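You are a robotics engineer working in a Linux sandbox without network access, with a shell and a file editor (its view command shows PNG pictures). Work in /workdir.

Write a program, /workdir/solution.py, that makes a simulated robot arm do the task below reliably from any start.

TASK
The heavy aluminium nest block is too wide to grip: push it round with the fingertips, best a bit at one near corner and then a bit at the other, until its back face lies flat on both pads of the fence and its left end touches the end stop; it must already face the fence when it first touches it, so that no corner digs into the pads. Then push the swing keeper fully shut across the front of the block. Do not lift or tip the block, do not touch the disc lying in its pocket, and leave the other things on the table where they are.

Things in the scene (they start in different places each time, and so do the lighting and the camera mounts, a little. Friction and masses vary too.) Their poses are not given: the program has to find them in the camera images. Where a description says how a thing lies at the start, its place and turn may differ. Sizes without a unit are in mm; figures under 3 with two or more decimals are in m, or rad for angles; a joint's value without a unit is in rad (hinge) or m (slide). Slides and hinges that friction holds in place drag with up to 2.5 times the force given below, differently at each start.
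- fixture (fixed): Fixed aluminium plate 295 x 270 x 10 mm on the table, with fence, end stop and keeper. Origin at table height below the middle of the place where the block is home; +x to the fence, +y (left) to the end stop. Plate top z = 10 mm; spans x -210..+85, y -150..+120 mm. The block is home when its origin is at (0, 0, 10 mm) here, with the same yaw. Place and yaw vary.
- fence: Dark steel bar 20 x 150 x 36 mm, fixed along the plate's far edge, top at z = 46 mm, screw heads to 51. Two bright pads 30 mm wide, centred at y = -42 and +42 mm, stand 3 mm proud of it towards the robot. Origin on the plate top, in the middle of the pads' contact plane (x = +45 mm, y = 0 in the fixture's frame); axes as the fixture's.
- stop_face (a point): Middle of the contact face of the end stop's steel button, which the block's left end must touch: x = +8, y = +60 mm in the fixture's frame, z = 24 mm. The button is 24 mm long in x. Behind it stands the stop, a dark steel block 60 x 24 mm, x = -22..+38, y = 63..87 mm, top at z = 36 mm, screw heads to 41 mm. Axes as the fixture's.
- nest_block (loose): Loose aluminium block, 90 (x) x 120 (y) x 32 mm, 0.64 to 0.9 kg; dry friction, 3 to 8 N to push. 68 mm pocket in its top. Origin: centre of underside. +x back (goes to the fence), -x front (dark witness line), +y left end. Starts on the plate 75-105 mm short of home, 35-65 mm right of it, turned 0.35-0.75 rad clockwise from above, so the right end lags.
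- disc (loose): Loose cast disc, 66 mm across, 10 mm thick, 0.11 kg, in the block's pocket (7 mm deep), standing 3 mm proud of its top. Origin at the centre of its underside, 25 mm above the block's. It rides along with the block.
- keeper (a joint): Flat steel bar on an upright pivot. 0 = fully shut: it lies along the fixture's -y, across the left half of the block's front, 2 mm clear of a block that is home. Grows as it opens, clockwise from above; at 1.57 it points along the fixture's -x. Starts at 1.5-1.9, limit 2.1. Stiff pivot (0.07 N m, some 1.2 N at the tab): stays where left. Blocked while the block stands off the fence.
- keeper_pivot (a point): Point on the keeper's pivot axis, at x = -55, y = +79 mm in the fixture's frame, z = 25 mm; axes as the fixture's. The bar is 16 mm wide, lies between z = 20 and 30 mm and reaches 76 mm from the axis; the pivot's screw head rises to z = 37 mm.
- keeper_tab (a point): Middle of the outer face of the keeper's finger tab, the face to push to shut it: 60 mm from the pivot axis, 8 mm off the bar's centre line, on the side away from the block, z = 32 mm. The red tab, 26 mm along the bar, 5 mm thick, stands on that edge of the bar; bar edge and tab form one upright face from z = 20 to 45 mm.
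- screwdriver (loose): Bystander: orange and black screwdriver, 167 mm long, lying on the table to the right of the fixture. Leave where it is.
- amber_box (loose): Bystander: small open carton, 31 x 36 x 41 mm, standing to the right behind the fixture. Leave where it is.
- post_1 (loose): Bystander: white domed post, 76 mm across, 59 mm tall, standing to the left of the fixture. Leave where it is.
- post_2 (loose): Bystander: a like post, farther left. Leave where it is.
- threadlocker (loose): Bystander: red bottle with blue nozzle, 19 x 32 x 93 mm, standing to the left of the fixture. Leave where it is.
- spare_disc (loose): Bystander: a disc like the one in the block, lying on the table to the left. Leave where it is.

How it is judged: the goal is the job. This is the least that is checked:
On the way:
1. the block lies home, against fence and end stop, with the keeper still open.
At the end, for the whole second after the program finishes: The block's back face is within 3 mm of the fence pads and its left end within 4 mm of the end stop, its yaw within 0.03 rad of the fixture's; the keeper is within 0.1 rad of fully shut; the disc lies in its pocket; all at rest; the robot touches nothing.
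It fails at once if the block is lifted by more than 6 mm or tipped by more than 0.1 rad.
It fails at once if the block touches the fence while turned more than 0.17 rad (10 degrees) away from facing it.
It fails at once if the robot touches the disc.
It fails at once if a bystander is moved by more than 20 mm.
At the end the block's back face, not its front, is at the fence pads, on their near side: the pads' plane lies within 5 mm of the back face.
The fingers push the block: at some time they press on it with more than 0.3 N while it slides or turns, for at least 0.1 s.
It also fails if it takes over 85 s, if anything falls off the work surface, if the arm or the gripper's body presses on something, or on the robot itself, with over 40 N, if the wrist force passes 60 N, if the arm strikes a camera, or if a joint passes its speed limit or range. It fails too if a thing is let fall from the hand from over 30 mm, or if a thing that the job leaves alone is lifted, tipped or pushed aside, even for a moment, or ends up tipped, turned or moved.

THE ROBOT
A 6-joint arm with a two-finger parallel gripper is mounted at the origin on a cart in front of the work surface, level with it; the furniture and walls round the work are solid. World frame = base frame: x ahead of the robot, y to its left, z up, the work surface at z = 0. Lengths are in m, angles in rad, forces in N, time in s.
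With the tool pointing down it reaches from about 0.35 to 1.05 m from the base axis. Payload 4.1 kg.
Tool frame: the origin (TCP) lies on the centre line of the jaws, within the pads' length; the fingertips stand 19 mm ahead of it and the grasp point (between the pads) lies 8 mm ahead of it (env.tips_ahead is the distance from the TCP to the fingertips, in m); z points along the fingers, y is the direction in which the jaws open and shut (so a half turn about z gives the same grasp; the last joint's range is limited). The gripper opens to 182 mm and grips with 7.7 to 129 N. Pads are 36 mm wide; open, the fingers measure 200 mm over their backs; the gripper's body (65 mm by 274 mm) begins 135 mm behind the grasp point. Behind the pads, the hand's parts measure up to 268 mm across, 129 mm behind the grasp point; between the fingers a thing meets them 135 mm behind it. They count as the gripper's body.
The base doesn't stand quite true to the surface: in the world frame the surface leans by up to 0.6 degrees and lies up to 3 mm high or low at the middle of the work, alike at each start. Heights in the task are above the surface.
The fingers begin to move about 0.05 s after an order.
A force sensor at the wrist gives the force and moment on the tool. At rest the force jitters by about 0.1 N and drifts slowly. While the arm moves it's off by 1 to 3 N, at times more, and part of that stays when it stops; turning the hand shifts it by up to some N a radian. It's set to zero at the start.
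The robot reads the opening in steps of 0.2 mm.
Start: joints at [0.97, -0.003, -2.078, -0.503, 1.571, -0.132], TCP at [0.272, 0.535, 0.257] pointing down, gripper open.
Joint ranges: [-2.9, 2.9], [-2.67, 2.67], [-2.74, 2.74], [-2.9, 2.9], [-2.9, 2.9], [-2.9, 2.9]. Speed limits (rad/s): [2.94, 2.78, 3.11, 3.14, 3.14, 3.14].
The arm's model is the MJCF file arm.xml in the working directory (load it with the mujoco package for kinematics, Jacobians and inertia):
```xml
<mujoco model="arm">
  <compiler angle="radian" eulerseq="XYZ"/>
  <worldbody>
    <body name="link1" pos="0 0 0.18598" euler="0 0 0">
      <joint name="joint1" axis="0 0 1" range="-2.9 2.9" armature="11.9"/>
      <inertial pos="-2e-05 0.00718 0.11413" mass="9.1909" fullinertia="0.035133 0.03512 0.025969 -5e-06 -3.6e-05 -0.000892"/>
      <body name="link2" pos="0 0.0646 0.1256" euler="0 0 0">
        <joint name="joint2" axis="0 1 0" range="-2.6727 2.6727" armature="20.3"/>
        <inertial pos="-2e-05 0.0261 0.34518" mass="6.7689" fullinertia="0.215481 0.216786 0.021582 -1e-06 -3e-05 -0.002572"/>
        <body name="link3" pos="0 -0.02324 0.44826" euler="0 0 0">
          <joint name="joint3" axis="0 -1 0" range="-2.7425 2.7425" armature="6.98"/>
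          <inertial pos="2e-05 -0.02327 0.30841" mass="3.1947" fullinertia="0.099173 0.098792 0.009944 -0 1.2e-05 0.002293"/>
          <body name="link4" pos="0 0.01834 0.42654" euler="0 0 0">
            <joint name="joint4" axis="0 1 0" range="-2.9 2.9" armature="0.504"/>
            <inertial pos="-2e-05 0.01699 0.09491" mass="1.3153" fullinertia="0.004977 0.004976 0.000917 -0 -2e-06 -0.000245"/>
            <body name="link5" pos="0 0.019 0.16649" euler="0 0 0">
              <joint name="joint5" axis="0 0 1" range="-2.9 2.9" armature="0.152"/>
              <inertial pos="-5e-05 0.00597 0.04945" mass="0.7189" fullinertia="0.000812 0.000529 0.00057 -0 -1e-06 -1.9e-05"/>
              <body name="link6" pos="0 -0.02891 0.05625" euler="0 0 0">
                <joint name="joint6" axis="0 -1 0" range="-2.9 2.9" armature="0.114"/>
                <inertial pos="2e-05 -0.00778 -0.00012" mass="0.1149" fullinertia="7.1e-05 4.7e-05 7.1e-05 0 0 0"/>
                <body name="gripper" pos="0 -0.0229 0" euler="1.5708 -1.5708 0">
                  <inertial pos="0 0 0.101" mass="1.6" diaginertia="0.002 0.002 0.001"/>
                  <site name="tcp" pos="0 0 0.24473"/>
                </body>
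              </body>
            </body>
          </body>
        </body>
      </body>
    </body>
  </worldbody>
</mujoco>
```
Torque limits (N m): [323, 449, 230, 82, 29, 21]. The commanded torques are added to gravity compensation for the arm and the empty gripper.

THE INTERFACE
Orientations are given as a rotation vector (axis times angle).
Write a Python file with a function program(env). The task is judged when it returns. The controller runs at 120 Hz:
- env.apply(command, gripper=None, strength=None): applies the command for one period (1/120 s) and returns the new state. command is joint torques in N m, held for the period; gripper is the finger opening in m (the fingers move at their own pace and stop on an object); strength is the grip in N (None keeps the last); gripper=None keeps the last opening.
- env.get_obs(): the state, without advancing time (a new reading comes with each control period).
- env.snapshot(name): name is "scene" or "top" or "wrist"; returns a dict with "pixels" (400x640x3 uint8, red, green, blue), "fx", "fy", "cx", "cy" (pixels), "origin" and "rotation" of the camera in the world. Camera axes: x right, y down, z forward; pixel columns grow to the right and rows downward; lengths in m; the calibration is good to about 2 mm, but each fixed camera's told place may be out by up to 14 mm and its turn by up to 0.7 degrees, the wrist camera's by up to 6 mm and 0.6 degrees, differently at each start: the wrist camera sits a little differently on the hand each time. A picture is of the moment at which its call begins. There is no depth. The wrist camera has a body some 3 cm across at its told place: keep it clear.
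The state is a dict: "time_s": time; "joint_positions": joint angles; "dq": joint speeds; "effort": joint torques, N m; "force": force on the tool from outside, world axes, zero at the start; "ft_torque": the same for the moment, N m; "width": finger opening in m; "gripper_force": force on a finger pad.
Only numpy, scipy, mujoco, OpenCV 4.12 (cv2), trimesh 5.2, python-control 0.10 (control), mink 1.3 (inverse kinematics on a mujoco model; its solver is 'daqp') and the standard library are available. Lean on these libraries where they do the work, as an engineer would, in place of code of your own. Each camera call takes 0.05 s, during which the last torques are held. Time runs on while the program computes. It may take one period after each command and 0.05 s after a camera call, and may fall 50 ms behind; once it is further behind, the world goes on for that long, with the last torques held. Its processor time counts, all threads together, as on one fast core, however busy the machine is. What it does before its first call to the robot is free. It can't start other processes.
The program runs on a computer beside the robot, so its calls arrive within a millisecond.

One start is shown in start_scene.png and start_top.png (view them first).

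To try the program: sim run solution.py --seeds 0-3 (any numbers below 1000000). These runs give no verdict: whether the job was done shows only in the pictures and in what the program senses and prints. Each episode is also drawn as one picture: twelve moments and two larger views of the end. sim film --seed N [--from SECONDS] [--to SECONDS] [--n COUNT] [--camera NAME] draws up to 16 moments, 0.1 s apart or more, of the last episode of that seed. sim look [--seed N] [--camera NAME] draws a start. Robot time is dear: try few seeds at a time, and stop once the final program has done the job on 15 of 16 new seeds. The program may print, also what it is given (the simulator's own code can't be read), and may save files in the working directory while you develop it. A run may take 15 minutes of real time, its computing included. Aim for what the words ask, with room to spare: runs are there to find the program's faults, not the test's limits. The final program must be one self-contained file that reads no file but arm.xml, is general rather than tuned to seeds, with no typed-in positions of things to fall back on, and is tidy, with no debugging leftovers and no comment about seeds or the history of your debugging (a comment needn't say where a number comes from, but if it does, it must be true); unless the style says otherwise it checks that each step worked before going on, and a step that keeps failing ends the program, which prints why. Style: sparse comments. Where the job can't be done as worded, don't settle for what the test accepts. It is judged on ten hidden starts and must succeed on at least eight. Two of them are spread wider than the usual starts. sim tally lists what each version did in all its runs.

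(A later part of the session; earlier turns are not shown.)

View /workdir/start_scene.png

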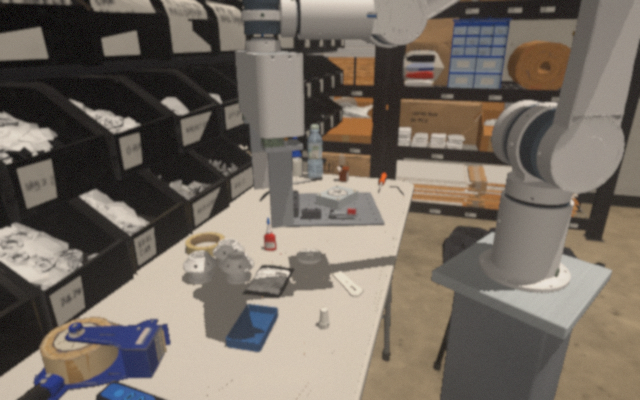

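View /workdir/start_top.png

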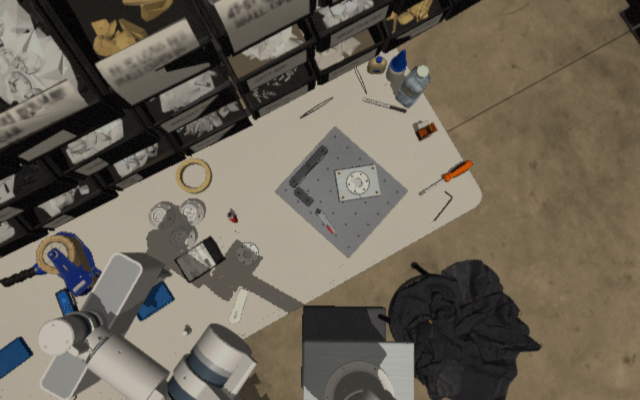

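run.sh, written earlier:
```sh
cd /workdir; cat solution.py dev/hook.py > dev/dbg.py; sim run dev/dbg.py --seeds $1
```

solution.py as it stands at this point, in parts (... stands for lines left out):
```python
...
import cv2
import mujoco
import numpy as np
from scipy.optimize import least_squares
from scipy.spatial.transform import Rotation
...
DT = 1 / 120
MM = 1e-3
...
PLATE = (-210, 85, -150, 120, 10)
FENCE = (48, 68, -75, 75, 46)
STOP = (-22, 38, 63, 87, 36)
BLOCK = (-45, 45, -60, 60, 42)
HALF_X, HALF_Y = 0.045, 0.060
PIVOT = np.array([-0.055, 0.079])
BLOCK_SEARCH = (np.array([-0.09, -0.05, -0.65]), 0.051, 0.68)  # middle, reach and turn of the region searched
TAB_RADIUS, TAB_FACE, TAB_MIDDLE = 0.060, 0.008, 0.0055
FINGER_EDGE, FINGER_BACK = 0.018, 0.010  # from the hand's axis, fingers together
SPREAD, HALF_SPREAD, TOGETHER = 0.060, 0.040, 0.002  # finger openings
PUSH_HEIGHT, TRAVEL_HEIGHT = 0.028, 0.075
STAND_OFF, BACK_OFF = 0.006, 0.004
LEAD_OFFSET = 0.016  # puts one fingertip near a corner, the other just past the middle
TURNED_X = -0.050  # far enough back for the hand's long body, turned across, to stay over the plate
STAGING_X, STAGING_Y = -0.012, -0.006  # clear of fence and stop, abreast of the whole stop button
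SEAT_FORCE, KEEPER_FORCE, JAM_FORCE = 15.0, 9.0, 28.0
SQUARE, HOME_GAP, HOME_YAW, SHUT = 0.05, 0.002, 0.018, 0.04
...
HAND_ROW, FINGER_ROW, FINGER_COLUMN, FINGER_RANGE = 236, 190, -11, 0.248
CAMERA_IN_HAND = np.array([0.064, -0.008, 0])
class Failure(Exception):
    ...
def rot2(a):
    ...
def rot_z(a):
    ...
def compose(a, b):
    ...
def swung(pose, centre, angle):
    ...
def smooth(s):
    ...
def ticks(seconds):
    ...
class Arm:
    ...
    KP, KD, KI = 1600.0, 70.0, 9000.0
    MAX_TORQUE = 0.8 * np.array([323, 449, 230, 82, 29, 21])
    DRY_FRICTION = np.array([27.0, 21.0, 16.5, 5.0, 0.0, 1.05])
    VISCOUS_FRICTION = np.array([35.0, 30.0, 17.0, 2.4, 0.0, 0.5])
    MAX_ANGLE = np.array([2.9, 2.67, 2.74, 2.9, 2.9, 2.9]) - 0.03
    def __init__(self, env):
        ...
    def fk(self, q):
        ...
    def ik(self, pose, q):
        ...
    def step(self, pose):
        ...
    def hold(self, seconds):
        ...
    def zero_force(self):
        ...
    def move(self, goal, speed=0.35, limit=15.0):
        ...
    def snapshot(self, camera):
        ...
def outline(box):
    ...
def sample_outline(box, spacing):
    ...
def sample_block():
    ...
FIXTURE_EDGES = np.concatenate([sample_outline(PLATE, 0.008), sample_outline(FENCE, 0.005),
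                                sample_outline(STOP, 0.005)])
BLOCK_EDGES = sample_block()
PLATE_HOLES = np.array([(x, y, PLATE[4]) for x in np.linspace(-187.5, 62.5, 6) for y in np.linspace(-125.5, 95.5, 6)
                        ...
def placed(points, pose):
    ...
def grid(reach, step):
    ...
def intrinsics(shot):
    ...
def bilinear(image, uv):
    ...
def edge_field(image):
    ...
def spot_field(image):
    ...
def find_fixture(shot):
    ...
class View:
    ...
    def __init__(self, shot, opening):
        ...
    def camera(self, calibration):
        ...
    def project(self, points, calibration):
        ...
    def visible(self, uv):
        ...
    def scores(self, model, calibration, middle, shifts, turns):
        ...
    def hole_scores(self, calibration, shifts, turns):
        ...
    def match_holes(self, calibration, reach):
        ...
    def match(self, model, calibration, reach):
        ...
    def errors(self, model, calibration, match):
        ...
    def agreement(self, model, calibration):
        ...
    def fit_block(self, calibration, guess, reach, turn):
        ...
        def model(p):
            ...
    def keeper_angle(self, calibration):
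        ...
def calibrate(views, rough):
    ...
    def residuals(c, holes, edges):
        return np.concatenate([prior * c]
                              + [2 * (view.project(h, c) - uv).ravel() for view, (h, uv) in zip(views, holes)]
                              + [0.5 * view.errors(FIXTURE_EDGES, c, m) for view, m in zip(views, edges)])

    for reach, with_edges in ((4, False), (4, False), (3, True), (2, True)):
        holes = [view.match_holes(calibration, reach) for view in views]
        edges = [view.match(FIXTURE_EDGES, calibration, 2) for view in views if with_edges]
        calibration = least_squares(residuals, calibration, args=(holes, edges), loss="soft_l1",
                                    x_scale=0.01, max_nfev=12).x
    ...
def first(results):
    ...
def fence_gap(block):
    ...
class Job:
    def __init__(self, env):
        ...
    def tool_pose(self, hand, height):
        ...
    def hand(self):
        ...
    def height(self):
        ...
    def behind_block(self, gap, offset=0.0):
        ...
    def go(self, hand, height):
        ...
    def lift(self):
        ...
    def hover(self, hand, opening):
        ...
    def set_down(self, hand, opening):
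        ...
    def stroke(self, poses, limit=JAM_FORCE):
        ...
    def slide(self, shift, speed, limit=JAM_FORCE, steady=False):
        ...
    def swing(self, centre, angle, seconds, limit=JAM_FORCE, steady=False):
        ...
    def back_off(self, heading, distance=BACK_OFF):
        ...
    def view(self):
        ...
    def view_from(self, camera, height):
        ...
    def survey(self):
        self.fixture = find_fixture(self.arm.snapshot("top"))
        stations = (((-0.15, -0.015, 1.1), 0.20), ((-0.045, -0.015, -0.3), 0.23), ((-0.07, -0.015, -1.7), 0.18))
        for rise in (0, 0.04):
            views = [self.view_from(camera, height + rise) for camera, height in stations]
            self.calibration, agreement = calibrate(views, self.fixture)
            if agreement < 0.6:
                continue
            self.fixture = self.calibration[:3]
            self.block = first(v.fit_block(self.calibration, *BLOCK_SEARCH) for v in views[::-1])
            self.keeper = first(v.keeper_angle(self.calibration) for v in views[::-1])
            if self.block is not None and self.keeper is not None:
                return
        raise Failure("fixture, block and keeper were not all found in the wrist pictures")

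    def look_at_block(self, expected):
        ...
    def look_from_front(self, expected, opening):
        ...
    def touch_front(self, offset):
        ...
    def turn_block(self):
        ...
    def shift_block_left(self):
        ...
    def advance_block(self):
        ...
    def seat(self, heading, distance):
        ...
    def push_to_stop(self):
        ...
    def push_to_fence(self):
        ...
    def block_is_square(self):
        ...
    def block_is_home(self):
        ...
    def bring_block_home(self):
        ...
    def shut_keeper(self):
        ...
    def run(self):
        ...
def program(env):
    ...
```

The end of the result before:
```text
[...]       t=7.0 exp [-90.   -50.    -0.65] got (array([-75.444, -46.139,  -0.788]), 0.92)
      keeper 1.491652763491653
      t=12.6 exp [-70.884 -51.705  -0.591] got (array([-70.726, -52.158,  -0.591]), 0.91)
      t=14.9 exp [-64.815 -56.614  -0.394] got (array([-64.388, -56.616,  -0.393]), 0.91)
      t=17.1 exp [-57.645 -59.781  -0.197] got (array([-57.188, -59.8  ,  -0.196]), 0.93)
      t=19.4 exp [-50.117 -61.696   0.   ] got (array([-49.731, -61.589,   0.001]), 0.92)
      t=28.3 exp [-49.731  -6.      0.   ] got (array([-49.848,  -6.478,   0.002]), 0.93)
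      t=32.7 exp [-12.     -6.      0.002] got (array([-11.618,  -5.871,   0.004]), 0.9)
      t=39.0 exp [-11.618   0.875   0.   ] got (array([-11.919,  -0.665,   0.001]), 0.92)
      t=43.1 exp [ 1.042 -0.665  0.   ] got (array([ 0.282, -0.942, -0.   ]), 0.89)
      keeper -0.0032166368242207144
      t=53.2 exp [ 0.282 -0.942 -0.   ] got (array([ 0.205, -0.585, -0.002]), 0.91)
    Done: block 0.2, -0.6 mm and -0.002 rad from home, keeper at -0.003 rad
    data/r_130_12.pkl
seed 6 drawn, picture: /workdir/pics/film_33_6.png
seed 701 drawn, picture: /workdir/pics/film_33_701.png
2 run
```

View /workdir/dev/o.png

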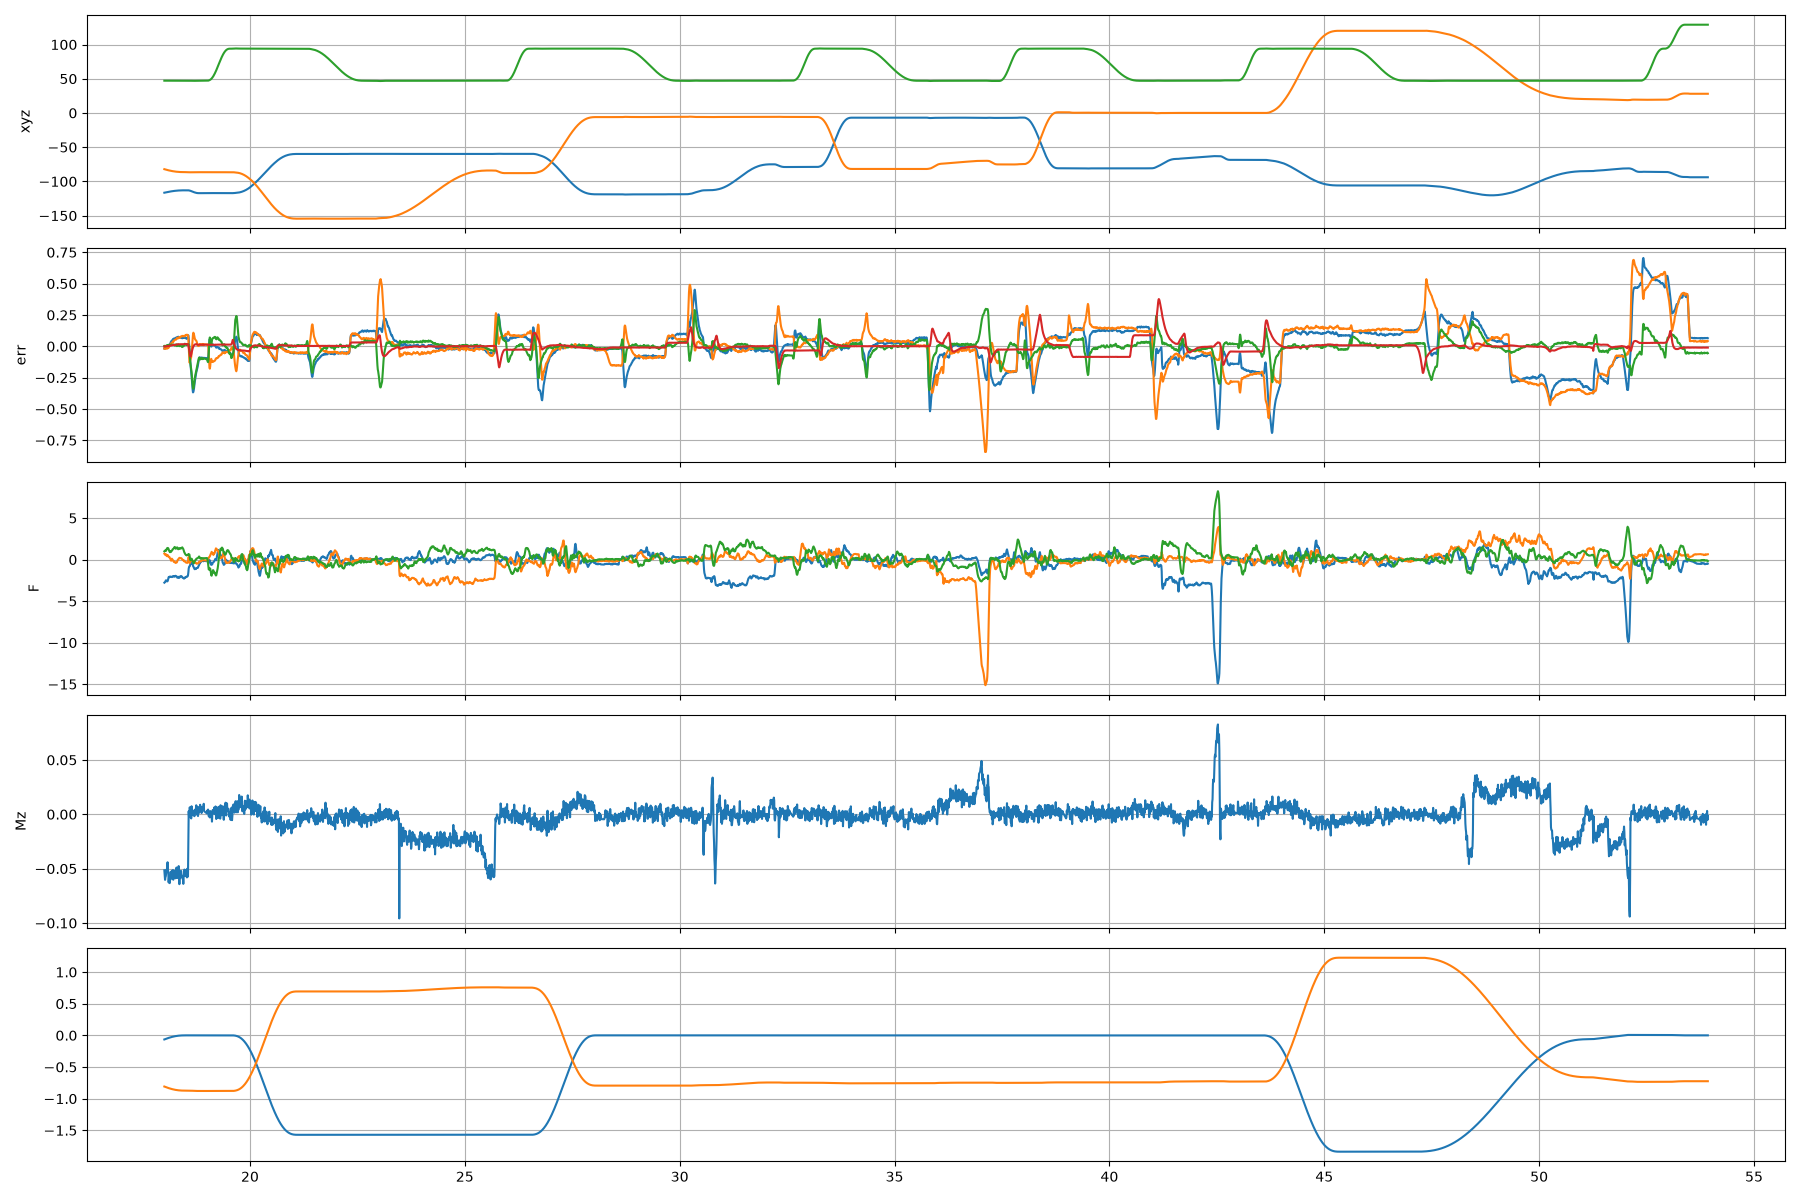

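```bash
cd /workdir; cat > dev/t13.py <<'E'
import sys,pickle,glob,time; sys.path.insert(0,'.')
from solution import *
np.set_printoptions(precision=4,suppress=True,linewidth=170)
rows=[]
for f in ('data/r_130_12.pkl','data/r_132_44.pkl'):
    d=pickle.load(open(f,'rb')); c=d['cal']; V=[View(s,w) for _,s,w,t in d['views'][1:4]]; col=[]
    print(c); print(calibrate(V,c[:3]))
    for v in V:
        im=cv2.resize(cv2.convertScaleAbs(v.pixels[:260,110:540,::-1].copy(),alpha=1.3),None,fx=1.5,fy=1.5)
        h,uv=v.match_holes(c,2); e=v.project(h,c)-uv; print(len(h),np.median(abs(e),0),e.mean(0),v.agreement(FIXTURE_EDGES,c))
        for u,ee in zip(uv,e): cv2.line(im,np.rint((u-[110,0])*1.5).astype(int),np.rint((u+ee*20-[110,0])*1.5).astype(int),(0,0,255),1)
        m=v.match(FIXTURE_EDGES,c,2)
        for u,ee in zip(m[1],v.errors(FIXTURE_EDGES,c,m)): cv2.circle(im,np.rint((u-[110,0])*1.5).astype(int),1,(0,255,0) if abs(ee)<1 else (0,0,255),-1)
        col.append(im)
    rows.append(np.hstack(col))
cv2.imwrite('dev/o.png',np.vstack(rows))
E
python dev/t13.py
```

View /workdir/dev/o.png

```text
[ 0.6536  0.0634  0.7249  0.0008  0.0037 -0.0048 -0.0022 -0.0021  0.0035  0.002  -0.0018  0.0035]
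(array([ 0.6536,  0.0634,  0.7249,  0.0008,  0.0037, -0.0048, -0.0022, -0.0021,  0.0035,  0.002 , -0.0018,  0.0035]), np.float64(0.7720588235294118))
24 [0.1758 0.1592] [-0.1125  0.0764] 0.7720588235294118
24 [0.1245 0.1335] [-0.0736  0.0328] 0.9293478260869565
24 [0.2071 0.1397] [0.0968 0.027 ] 0.9056603773584906
[ 0.6615  0.2248  0.8793 -0.0004  0.0045 -0.0048  0.0006 -0.0043 -0.0025 -0.0001 -0.009   0.0018]
(array([ 0.6615,  0.2248,  0.8793, -0.0004,  0.0045, -0.0048,  0.0006, -0.0043, -0.0025, -0.0001, -0.009 ,  0.0018]), np.float64(0.9239766081871345))
23 [0.2193 0.1538] [-0.1709  0.1029] 0.9444444444444444
23 [0.1744 0.164 ] [-0.1793 -0.0114] 0.946524064171123
23 [0.188  0.1623] [-0.0362  0.0145] 0.9239766081871345
```

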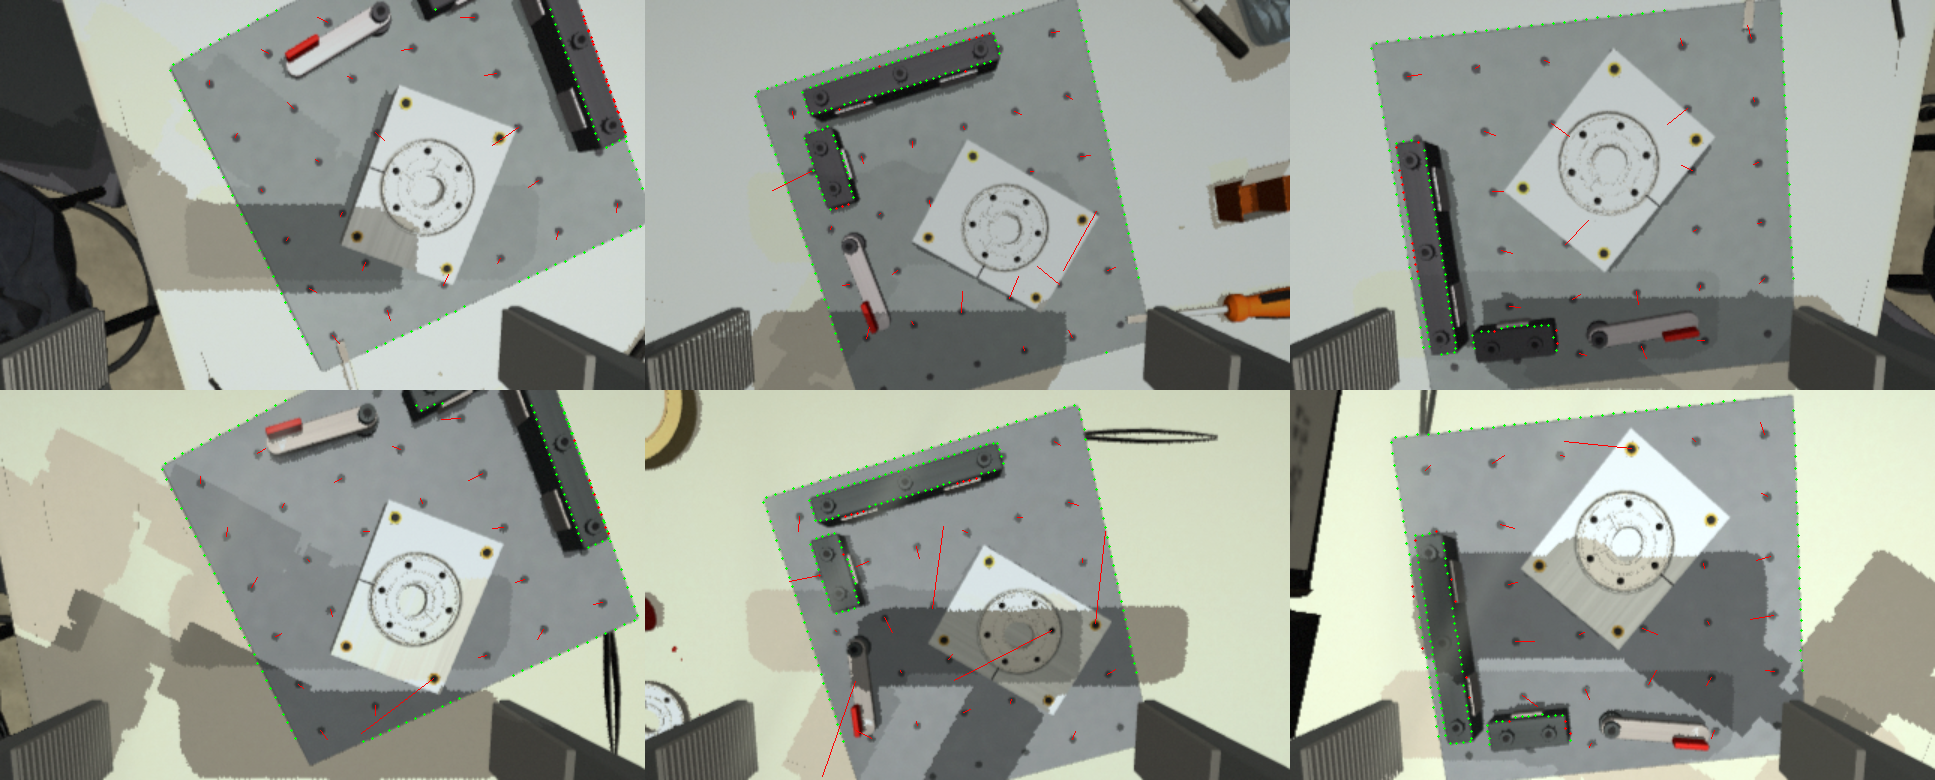

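```bash
cd /workdir; python - <<'E'
s=open('solution.py').read()
def rep(a,b):
    global s
    assert a in s, a
    s=s.replace(a,b)
rep("(((-0.15, -0.015, 1.1), 0.20), ((-0.045, -0.015, -0.3), 0.23), ((-0.07, -0.015, -1.7), 0.18))",
    "(((-0.125, -0.015, 1.1), 0.20), ((-0.045, -0.015, -0.3), 0.24), ((-0.07, -0.015, -1.7), 0.10))")
rep('''            self.block = first(v.fit_block(self.calibration, *BLOCK_SEARCH) for v in views[::-1])
            self.keeper = first(v.keeper_angle(self.calibration) for v in views[::-1])
''','''            views.sort(key=lambda view: -view.origin[2])
            self.block = first(view.fit_block(self.calibration, *BLOCK_SEARCH) for view in views)
            self.keeper = first(view.keeper_angle(self.calibration) for view in views)
''')
rep('''args=(holes, edges), loss="soft_l1",
                                    x_scale=0.01, max_nfev=12).x''','''args=(holes, edges),
                                    loss="cauchy" if with_edges else "soft_l1", x_scale=0.01, max_nfev=12).x''')
open('solution.py','w').write(s)
E
sh dev/run.sh 6,11 | grep -v "t=1[0-9]"
```

```text
seed 6: ran (54.26 s, 0.84 s of it while the program computed)
  peaks (forces smoothed over 0.04 s; joint_speed as a share of its limit): {'wrist_N': 16.39, 'joint_speed': 0.71}
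  printed:
      cal [0.6535 0.0595 0.7492] (array([ 0.6536,  0.0633,  0.7254,  0.0006,  0.0024, -0.0046, -0.0028, -0.0016,  0.0038,  0.0031, -0.0003,  0.0031]), np.float64(0.9144385026737968))
      t=6.7 exp [-90.   -50.    -0.65] got (array([-75.377, -46.168,  -0.789]), 0.96)
      keeper 1.4956171526997006
      t=27.8 exp [-50.143  -6.      0.   ] got (array([-50.256,  -6.318,   0.001]), 0.92)
      t=32.2 exp [-12.     -6.      0.001] got (array([-11.899,  -5.939,   0.002]), 0.87)
      t=38.5 exp [-11.899   0.875   0.   ] got (array([-12.199,  -0.489,   0.003]), 0.94)
      t=42.6 exp [ 0.958 -0.489  0.   ] got (array([ 0.08 , -0.743, -0.   ]), 0.89)
      keeper -0.00040656411887021737
      t=52.7 exp [ 0.08  -0.743 -0.   ] got (array([ 0.044, -0.469, -0.001]), 0.91)
    Done: block 0.0, -0.5 mm and -0.001 rad from home, keeper at -0.000 rad
    data/r_130_12.pkl
seed 11: ran (54.69 s, 1.02 s of it while the program computed)
  peaks (forces smoothed over 0.04 s; joint_speed as a share of its limit): {'wrist_N': 17.1, 'joint_speed': 0.69}
  printed:
      cal [0.6297 0.1125 0.6692] (array([ 0.6477,  0.1114,  0.6383, -0.0004,  0.0015, -0.0009, -0.0019, -0.0046, -0.0024,  0.0019, -0.0096, -0.0019]), np.float64(0.806282722513089))
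      t=6.5 exp [-90.   -50.    -0.65] got (array([-100.831,  -37.142,   -0.868]), 0.97)
      keeper 1.756625174627004
      t=27.4 exp [-54.938  -6.      0.   ] got (array([-54.923,  -6.011,   0.001]), 0.88)
      t=32.0 exp [-12.     -6.      0.001] got (array([-12.104,  -5.874,   0.002]), 0.93)
      t=38.4 exp [-12.104   0.917   0.   ] got (array([-12.087,  -0.194,   0.003]), 0.93)
      t=42.4 exp [ 0.5   -0.194  0.   ] got (array([-0.29 , -0.155,  0.   ]), 0.91)
      keeper -0.006217200579691426
      t=53.1 exp [-0.29  -0.155  0.   ] got (array([-0.265, -0.028, -0.   ]), 0.84)
    Done: block -0.3, -0.0 mm and -0.000 rad from home, keeper at -0.006 rad
    data/r_129_22.pkl
seed 6 drawn, picture: /workdir/pics/film_35_6.png
seed 11 drawn, picture: /workdir/pics/film_35_11.png
2 run
```

```bash
cd /workdir; cat > dev/t14.py <<'E'
import sys,pickle,glob,time; sys.path.insert(0,'.')
from solution import *
np.set_printoptions(precision=3,suppress=True,linewidth=170)
for f in sorted(glob.glob('data/r_*')):
    d=pickle.load(open(f,'rb')); c=d['cal'].copy(); _,s,w,t=d['views'][-1]; v=View(s,w); p0=v.fit_block(c,np.zeros(3),.01,.08)
    h,uv=v.match_holes(c,2)
    r=least_squares(lambda x:(v.project(h,np.r_[x,c[4:]])-uv).ravel(),c[:4],loss='cauchy',f_scale=.3,x_scale=.01); c[:4]=r.x
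    print(f,t,p0*[1e3,1e3,1],'same-picture:',v.fit_block(c,np.zeros(3),.01,.08)*[1e3,1e3,1],len(h))
E
python dev/t14.py
```

```text
data/r_112_24.pkl 57.8 [-0.158 -0.02  -0.002] same-picture: [-0.08  -0.122 -0.002] 15
data/r_115_37.pkl 42.35 [ 0.374  0.33  -0.   ] same-picture: [ 0.007  0.05  -0.   ] 13
data/r_119_34.pkl 46.2667 [ 0.218  0.409 -0.001] same-picture: [-0.026 -0.37   0.   ] 15
data/r_119_36.pkl 45.1583 [ 0.194  0.186 -0.002] same-picture: [ 0.145 -0.03  -0.002] 13
data/r_124_18.pkl 44.05 [-0.185  0.457 -0.002] same-picture: [-0.171  0.178 -0.002] 12
data/r_124_43.pkl 44.9333 [-0.146  0.266 -0.001] same-picture: [-0.189 -0.04   0.   ] 13
data/r_129_22.pkl 53.1417 [-0.272 -0.039 -0.001] same-picture: [-0.299  0.025 -0.   ] 14
data/r_130_12.pkl 52.7083 [ 0.019 -0.501 -0.001] same-picture: [-0.114 -0.2   -0.   ] 13
data/r_132_44.pkl 53.675 [ 0.079  0.173 -0.001] same-picture: [ 0.176  0.089 -0.001] 14
```

```bash
cd /workdir; sed -n '/^# -* the job/,$p' solution.py; awk 'length>120' solution.py; sim run solution.py --seeds 800-807 | grep -v drawn
```

```text
# ---------------------------------------------------------------- the job

def first(results):
    return next((result for result in results if result is not None), None)


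def fence_gap(block):
    x, _, yaw = block
    return HALF_X - (x + HALF_X * np.cos(yaw) + HALF_Y * abs(np.sin(yaw)))


class Job:
    def __init__(self, env):
        self.arm = Arm(env)
        self.tips_ahead = env.tips_ahead
        self.fixture = self.calibration = self.block = self.keeper = None

    def tool_pose(self, hand, height):
        x, y, yaw = compose(self.fixture, hand)
        return np.array([x, y, height + self.tips_ahead, yaw])

    def hand(self):
        x, y, _, yaw = self.arm.pose
        return np.array([*rot2(-self.fixture[2]) @ ([x, y] - self.fixture[:2]), yaw - self.fixture[2]])

    def height(self):
        return self.arm.pose[2] - self.tips_ahead

    def behind_block(self, gap, offset=0.0):
        return compose(self.block, np.array([-HALF_X - FINGER_EDGE - gap, offset, 0]))

    def go(self, hand, height):
        if not self.arm.move(self.tool_pose(hand, height)):
            raise Failure("the hand met something on its way")

    def lift(self):
        if self.height() < TRAVEL_HEIGHT - MM:
            self.arm.move(self.arm.pose + [0, 0, TRAVEL_HEIGHT - self.height(), 0], limit=np.inf)

    def hover(self, hand, opening):
        self.lift()
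        self.arm.opening = opening
        self.go(hand, TRAVEL_HEIGHT)

    def set_down(self, hand, opening):
        self.hover(hand, opening)
        self.arm.zero_force()
        if not self.arm.move(self.tool_pose(hand, PUSH_HEIGHT), speed=0.05, limit=8.0):
            raise Failure("the fingertips came down on something")
        self.arm.zero_force()

    def stroke(self, poses, limit=JAM_FORCE):
        """Runs the hand through one pose per period; returns False if the level force passes the limit.

        The height gives way to the vertical force, so that fingertip friction neither lifts
        the block nor clamps it to the plate.
        """
        height = self.height()
        for hand in poses:
            upward = self.arm.force[2]
            height += DT * 0.0005 * np.clip(upward - np.clip(upward, -1, 1), -4, 4)
            height = np.clip(height, PUSH_HEIGHT - 0.002, PUSH_HEIGHT + 0.002)
            self.arm.step(self.tool_pose(hand, height))
            if np.linalg.norm(self.arm.force[:2]) > limit:
                return False
        return True

    def slide(self, shift, speed, limit=JAM_FORCE, steady=False):
        s = ticks(max(np.linalg.norm(shift) / speed, 0.3))
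        return self.stroke(self.hand() + np.outer(s if steady else smooth(s), [*shift, 0]), limit)

    def swing(self, centre, angle, seconds, limit=JAM_FORCE, steady=False):
        start, s = self.hand(), ticks(seconds)
        return self.stroke((swung(start, centre, a) for a in angle * (s if steady else smooth(s))), limit)

    def back_off(self, heading, distance=BACK_OFF):
        self.slide(rot2(heading) @ [-distance, 0], 0.02, limit=np.inf)

    def view(self):
        return View(self.arm.snapshot("wrist"), self.arm.obs["width"])

    def view_from(self, camera, height):
        self.lift()
        self.go(compose(np.array(camera), -CAMERA_IN_HAND), height)
        return self.view()

    def survey(self):
        self.fixture = find_fixture(self.arm.snapshot("top"))
        stations = (((-0.125, -0.015, 1.1), 0.20), ((-0.045, -0.015, -0.3), 0.24), ((-0.07, -0.015, -1.7), 0.10))
        for rise in (0, 0.04):
            views = [self.view_from(camera, height + rise) for camera, height in stations]
            self.calibration, agreement = calibrate(views, self.fixture)
            if agreement < 0.6:
                continue
            self.fixture = self.calibration[:3]
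            views.sort(key=lambda view: -view.origin[2])
            self.block = first(view.fit_block(self.calibration, *BLOCK_SEARCH) for view in views)
            self.keeper = first(view.keeper_angle(self.calibration) for view in views)
            if self.block is not None and self.keeper is not None:
                return
        raise Failure("fixture, block and keeper were not all found in the wrist pictures")

    def look_at_block(self, expected):
        """Measures the block from where the hand is or, failing that, from above."""
        self.block = self.view().fit_block(self.calibration, expected, 0.012, 0.16)
        for turn in (0, -0.8):
            if self.block is None:
                view = self.view_from(expected + [0, 0, turn], 0.12)
                self.block = view.fit_block(self.calibration, expected, 0.045, 0.4)
        if self.block is None:
            raise Failure("the block was lost from sight")

    def look_from_front(self, expected, opening):
        self.hover(expected - [HALF_X + FINGER_EDGE + STAND_OFF, 0, 0], opening)
        self.look_at_block(expected)

    def touch_front(self, offset):
        if self.height() > PUSH_HEIGHT + 0.005:
            self.set_down(self.behind_block(STAND_OFF, offset), SPREAD)
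        else:
            self.go(self.behind_block(BACK_OFF, offset), PUSH_HEIGHT)
        return self.slide((self.behind_block(0, offset) - self.hand())[:2], 0.012)

    def turn_block(self):
        """Short strokes led by the fingertip at the lagging corner; the other keeps the turn from running on."""
        for _ in range(9):
            if self.block_is_square():
                return
            x, _, yaw = self.block
            side = -np.sign(yaw)
            angle = -yaw / np.ceil(abs(yaw) / 0.25)
            radius = np.clip((TURNED_X - x) / abs(np.sin(yaw)), 0.035, 0.055)
            centre = compose(self.block, np.array([0.043 - radius, side * radius, 0]))[:2]
            expected = swung(self.block, centre, angle)
            if abs(yaw) > 0.12 and fence_gap(expected) < 0.003:
                raise Failure("there is no room to turn the block before it meets the fence")
            if not (self.touch_front(-side * LEAD_OFFSET) and self.swing(centre, angle, 0.5 + 4 * abs(angle))):
                raise Failure("the block jammed while it was being turned")
            self.back_off(self.hand()[2])
            self.look_at_block(expected)
        raise Failure("the block could not be turned to face the fence")

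    def shift_block_left(self):
        x, y, _ = self.block
        if y > STAGING_Y - 0.008:
            return
        gap = STAND_OFF + HALF_X * abs(self.block[2])
        self.set_down(np.array([x - 0.01, y - HALF_Y - FINGER_EDGE - gap, -np.pi / 2]), HALF_SPREAD)
        if not self.slide(np.array([0, STAGING_Y - y + gap]), 0.025):
            raise Failure("the block jammed on its way to the left")
        self.back_off(np.pi / 2)
        self.look_from_front(np.array([x, STAGING_Y, 0]), SPREAD)

    def advance_block(self):
        x, y, _ = self.block
        if x > STAGING_X - 0.004:
            return
        shift = np.array([STAGING_X - x, np.clip(STAGING_Y - y, 0, 0.3 * (STAGING_X - x))])
        if not (self.touch_front(0) and self.slide(shift, 0.025)):
            raise Failure("the block jammed on its way to the fence")
        self.back_off(self.hand()[2])
        self.look_at_block(self.block + [*shift, 0])

    def seat(self, heading, distance):
        """Pushes the block `distance` and a little more; returns whether it was felt to butt."""
        direction = rot2(heading)[:, 0]
        ran_free = (self.slide(direction * max(distance - 0.004, 0), 0.02, SEAT_FORCE)
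                    and self.slide(direction * 0.012, 0.005, SEAT_FORCE, steady=True))
        self.back_off(heading, STAND_OFF)
        return not ran_free

    def push_to_stop(self):
        """Pushes the right end with the back of a fingertip, so that the hand need not turn across."""
        x, y, _ = self.block
        self.set_down(np.array([x + 0.005, y - HALF_Y - FINGER_BACK - STAND_OFF, 0]), TOGETHER)
        felt = self.seat(np.pi / 2, STAND_OFF - y)
        self.look_from_front(np.array([x, self.hand()[1] + HALF_Y + FINGER_BACK + STAND_OFF, 0]), TOGETHER)
        return felt and abs(self.block[1]) < HOME_GAP

    def push_to_fence(self):
        """Pushes at the middle, fingers together, so that the block can settle flat on both pads."""
        x, y, _ = self.block
        gap = STAND_OFF + HALF_Y * abs(self.block[2])
        self.set_down(np.array([x - HALF_X - FINGER_EDGE - gap, y, 0]), TOGETHER)
        felt = self.seat(0, gap - x)
        self.look_at_block(self.hand() + [HALF_X + FINGER_EDGE + STAND_OFF, 0, 0])
        return felt

    def block_is_square(self):
        return abs(self.block[2]) < SQUARE

    def block_is_home(self):
        return np.all(np.abs(self.block) < [HOME_GAP, HOME_GAP, HOME_YAW])

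    def bring_block_home(self):
        for _ in range(3):
            self.turn_block()
            self.shift_block_left()
            self.advance_block()
            if (self.block_is_square() and self.push_to_stop()
                    and self.block_is_square() and self.push_to_fence() and self.block_is_home()):
                return
        raise Failure(f"the block would not seat; it lies at {np.round(self.block, 4)} from home")

    def shut_keeper(self):
        at_shut_tab = np.array([*PIVOT - [TAB_FACE + FINGER_EDGE, TAB_RADIUS], 0])
        nearly = 0.06
        for _ in range(3):
            start = self.keeper + STAND_OFF / TAB_RADIUS
            self.set_down(swung(at_shut_tab, PIVOT, -start), TOGETHER)
            if self.swing(PIVOT, start - nearly, 0.5 + 2 * start, KEEPER_FORCE):
                self.swing(PIVOT, 2.5 * nearly, 1.8, KEEPER_FORCE, steady=True)
            self.back_off(self.hand()[2], STAND_OFF)
            self.keeper = first(self.view_from((-0.03, 0.02, turn), 0.11).keeper_angle(self.calibration)
                                for turn in (0, -0.8))
            if self.keeper is None:
                raise Failure("the keeper's tab was lost from sight")
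            if self.keeper < SHUT:
                return
        raise Failure(f"the keeper would not shut; it stands at {self.keeper:.2f} rad")

    def run(self):
        self.survey()
        self.bring_block_home()
        self.shut_keeper()
        self.look_at_block(self.block)
        if not self.block_is_home():
            raise Failure(f"the block moved to {np.round(self.block, 4)} from home as the keeper shut")


def program(env):
    job = Job(env)
    try:
        job.run()
        x, y, yaw = job.block
        print(f"Done: block {x / MM:.1f}, {y / MM:.1f} mm and {yaw:.3f} rad from home, keeper at {job.keeper:.3f} rad")
    except Failure as failure:
        print("Stopped:", failure)
        job.arm.hold(0.2)
        job.lift()
    job.arm.hold(0.2)
seed 800: ran (53.33 s, 1.04 s of it while the program computed)
  peaks (forces smoothed over 0.04 s; joint_speed as a share of its limit): {'wrist_N': 16.08, 'joint_speed': 0.71}
  printed:
    Done: block -0.3, -0.1 mm and -0.001 rad from home, keeper at 0.006 rad
seed 801: ran (53.81 s, 1.32 s of it while the program computed)
  peaks (forces smoothed over 0.04 s; joint_speed as a share of its limit): {'wrist_N': 17.07, 'joint_speed': 0.73}
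  printed:
    Done: block 0.2, -0.0 mm and -0.001 rad from home, keeper at -0.006 rad
seed 802: ran (54.73 s, 1.17 s of it while the program computed)
  peaks (forces smoothed over 0.04 s; joint_speed as a share of its limit): {'wrist_N': 17.3, 'joint_speed': 0.71}
  printed:
    Done: block -0.1, -0.0 mm and -0.001 rad from home, keeper at -0.002 rad
seed 803: ran (53.47 s, 1.23 s of it while the program computed)
  peaks (forces smoothed over 0.04 s; joint_speed as a share of its limit): {'wrist_N': 18.3, 'joint_speed': 0.74}
  printed:
    Done: block -0.1, -0.1 mm and -0.001 rad from home, keeper at -0.001 rad
seed 804: ran (52.5 s, 1.27 s of it while the program computed)
  peaks (forces smoothed over 0.04 s; joint_speed as a share of its limit): {'wrist_N': 18.27, 'joint_speed': 0.74}
  printed:
    Done: block 0.1, -0.1 mm and -0.001 rad from home, keeper at -0.004 rad
seed 805: ran (52.98 s, 1.37 s of it while the program computed)
  peaks (forces smoothed over 0.04 s; joint_speed as a share of its limit): {'wrist_N': 16.92, 'joint_speed': 0.73}
  printed:
    Done: block 0.2, 0.1 mm and -0.002 rad from home, keeper at -0.008 rad
seed 806: ran (55.28 s, 0.92 s of it while the program computed)
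  peaks (forces smoothed over 0.04 s; joint_speed as a share of its limit): {'wrist_N': 16.28, 'joint_speed': 0.71}
  printed:
    Done: block 0.1, -0.5 mm and 0.000 rad from home, keeper at 0.002 rad
seed 807: ran (51.98 s, 1.12 s of it while the program computed)
  peaks (forces smoothed over 0.04 s; joint_speed as a share of its limit): {'wrist_N': 16.81, 'joint_speed': 0.67}
  printed:
    Done: block -0.0, -0.4 mm and -0.001 rad from home, keeper at -0.002 rad
8 run
```

```bash
cd /workdir; sim run solution.py --seeds 808-815 | grep -v drawn; sim run solution.py --seeds 49; sim tally solution.py | tail -3
python - <<'E'
import cv2,glob,numpy as np
ims=[cv2.resize(cv2.imread(glob.glob('/workdir/pics/film_*_%d.png'%s)[0])[675:960,100:520],None,fx=1.05,fy=1.05) for s in range(800,816)]
cv2.imwrite('/workdir/dev/o.png',np.vstack([np.hstack(ims[i:i+4]) for i in range(0,16,4)]))
E
```

View /workdir/dev/o.png

```text
seed 808: ran (54.33 s, 1.17 s of it while the program computed)
  peaks (forces smoothed over 0.04 s; joint_speed as a share of its limit): {'wrist_N': 18.01, 'joint_speed': 0.76}
  printed:
    Done: block -0.7, -0.1 mm and 0.001 rad from home, keeper at 0.003 rad
seed 809: ran (52.21 s, 1.15 s of it while the program computed)
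  peaks (forces smoothed over 0.04 s; joint_speed as a share of its limit): {'wrist_N': 17.87, 'joint_speed': 0.7}
  printed:
    Done: block -0.3, -0.2 mm and 0.000 rad from home, keeper at 0.005 rad
seed 810: ran (56.13 s, 1.07 s of it while the program computed)
  peaks (forces smoothed over 0.04 s; joint_speed as a share of its limit): {'wrist_N': 17.74, 'joint_speed': 0.69}
  printed:
    Done: block -0.6, 0.2 mm and -0.001 rad from home, keeper at 0.011 rad
seed 811: ran (53.98 s, 1.4 s of it while the program computed)
  peaks (forces smoothed over 0.04 s; joint_speed as a share of its limit): {'wrist_N': 16.78, 'joint_speed': 0.71}
  printed:
    Done: block 0.1, -0.5 mm and -0.002 rad from home, keeper at -0.005 rad
seed 812: ran (55.85 s, 1.18 s of it while the program computed)
  peaks (forces smoothed over 0.04 s; joint_speed as a share of its limit): {'wrist_N': 17.22, 'joint_speed': 0.74}
  printed:
    Done: block -0.1, -0.3 mm and 0.002 rad from home, keeper at 0.007 rad
seed 813: ran (53.29 s, 1.3 s of it while the program computed)
  peaks (forces smoothed over 0.04 s; joint_speed as a share of its limit): {'wrist_N': 17.56, 'joint_speed': 0.72}
  printed:
    Done: block 0.1, -0.8 mm and -0.002 rad from home, keeper at -0.002 rad
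seed 814: ran (53.56 s, 1.2 s of it while the program computed)
  peaks (forces smoothed over 0.04 s; joint_speed as a share of its limit): {'wrist_N': 18.56, 'joint_speed': 0.75}
  printed:
    Done: block -0.4, -0.1 mm and -0.001 rad from home, keeper at 0.011 rad
seed 815: ran (54.76 s, 1.35 s of it while the program computed)
  peaks (forces smoothed over 0.04 s; joint_speed as a share of its limit): {'wrist_N': 16.28, 'joint_speed': 0.71}
  printed:
    Done: block -0.4, 0.1 mm and -0.001 rad from home, keeper at 0.003 rad
8 run
seed 49: ran (53.03 s, 1.14 s of it while the program computed)
  peaks (forces smoothed over 0.04 s; joint_speed as a share of its limit): {'wrist_N': 18.02, 'joint_speed': 0.72}
  printed:
    Done: block 0.1, -0.4 mm and -0.002 rad from home, keeper at -0.001 rad
seed 49 drawn, picture: /workdir/pics/film_52_49.png
1 run
version 9, dev/dbg.py: 2 runs, on seeds 6,701; peak wrist force 16 N, highest fall 0 mm, largest shift of a thing to be left alone 1 mm
version 10, dev/dbg.py: 2 runs, on seeds 6,11; peak wrist force 17 N, highest fall 0 mm, largest shift of a thing to be left alone 0 mm
version 11, solution.py as it stands: 17 runs, on seeds 49,800-815; peak wrist force 19 N, highest fall 0 mm, largest shift of a thing to be left alone 1 mm
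```

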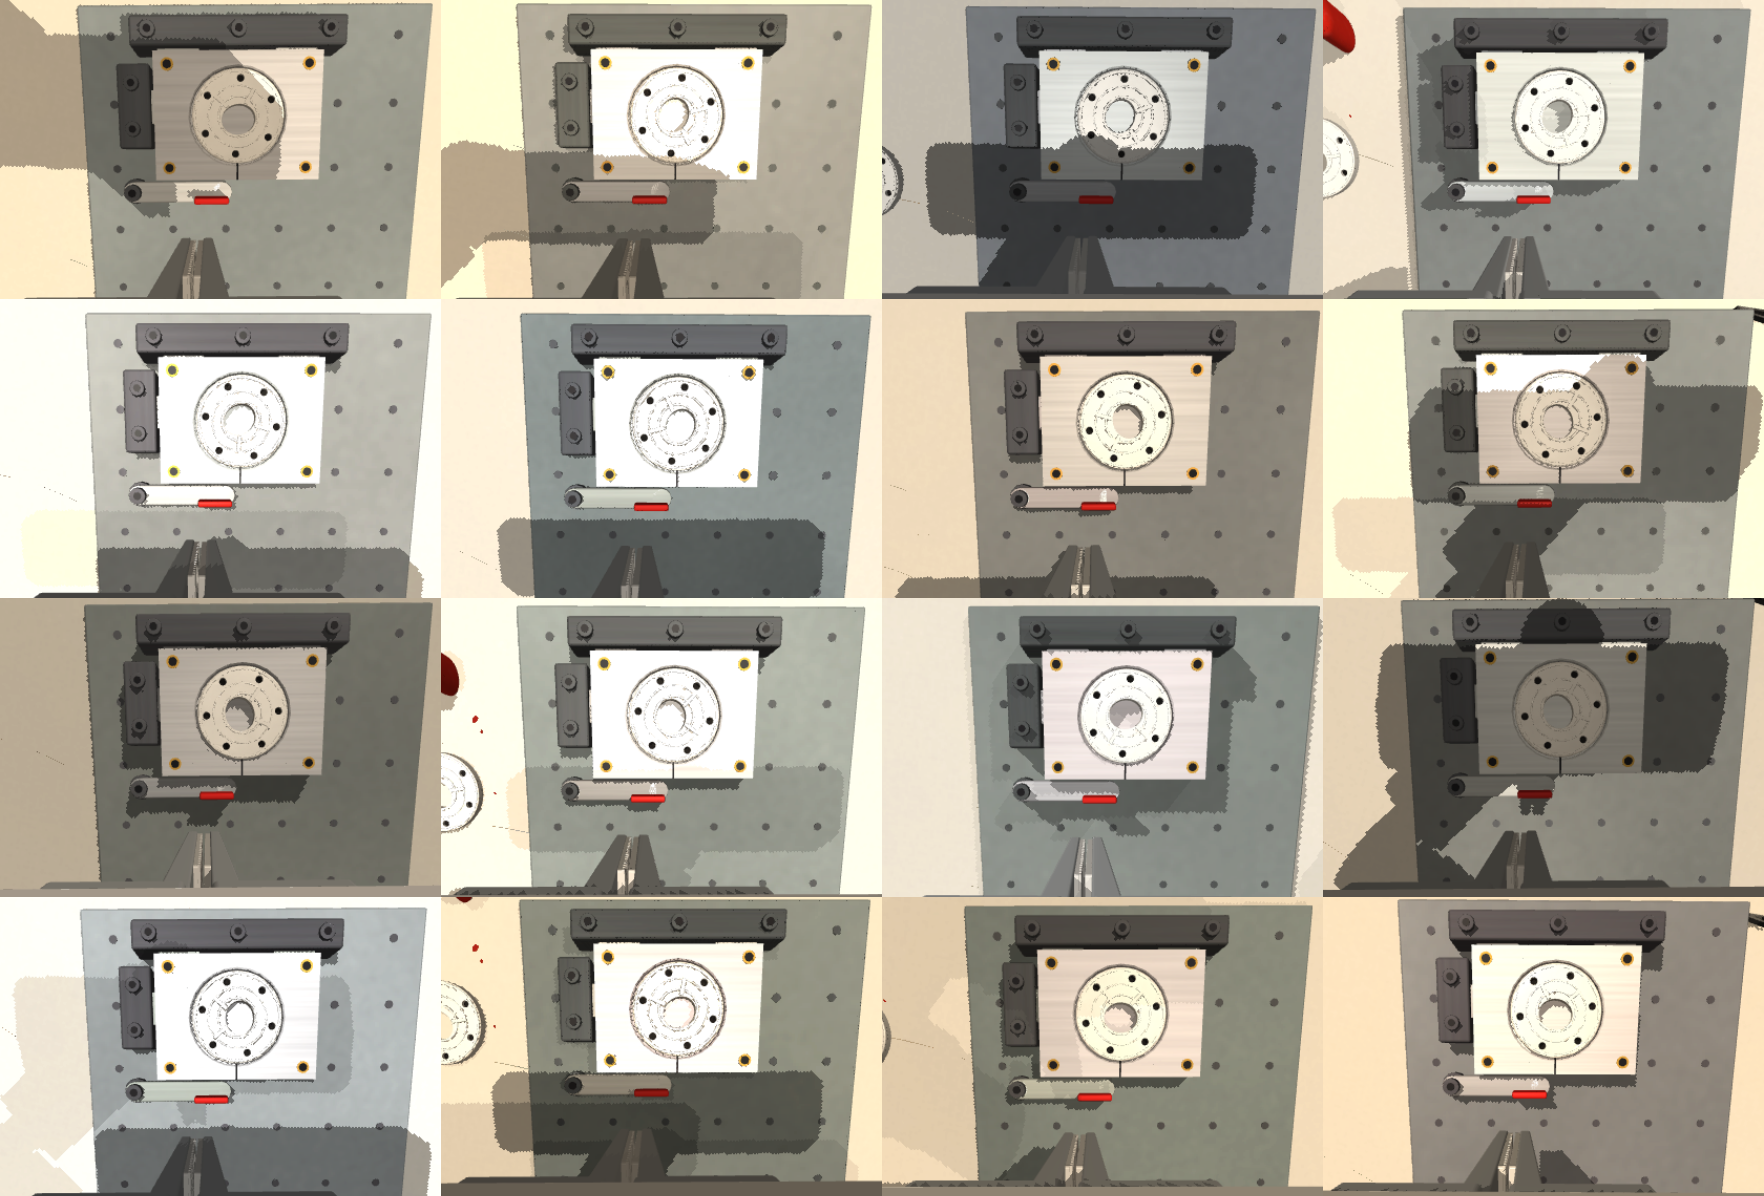

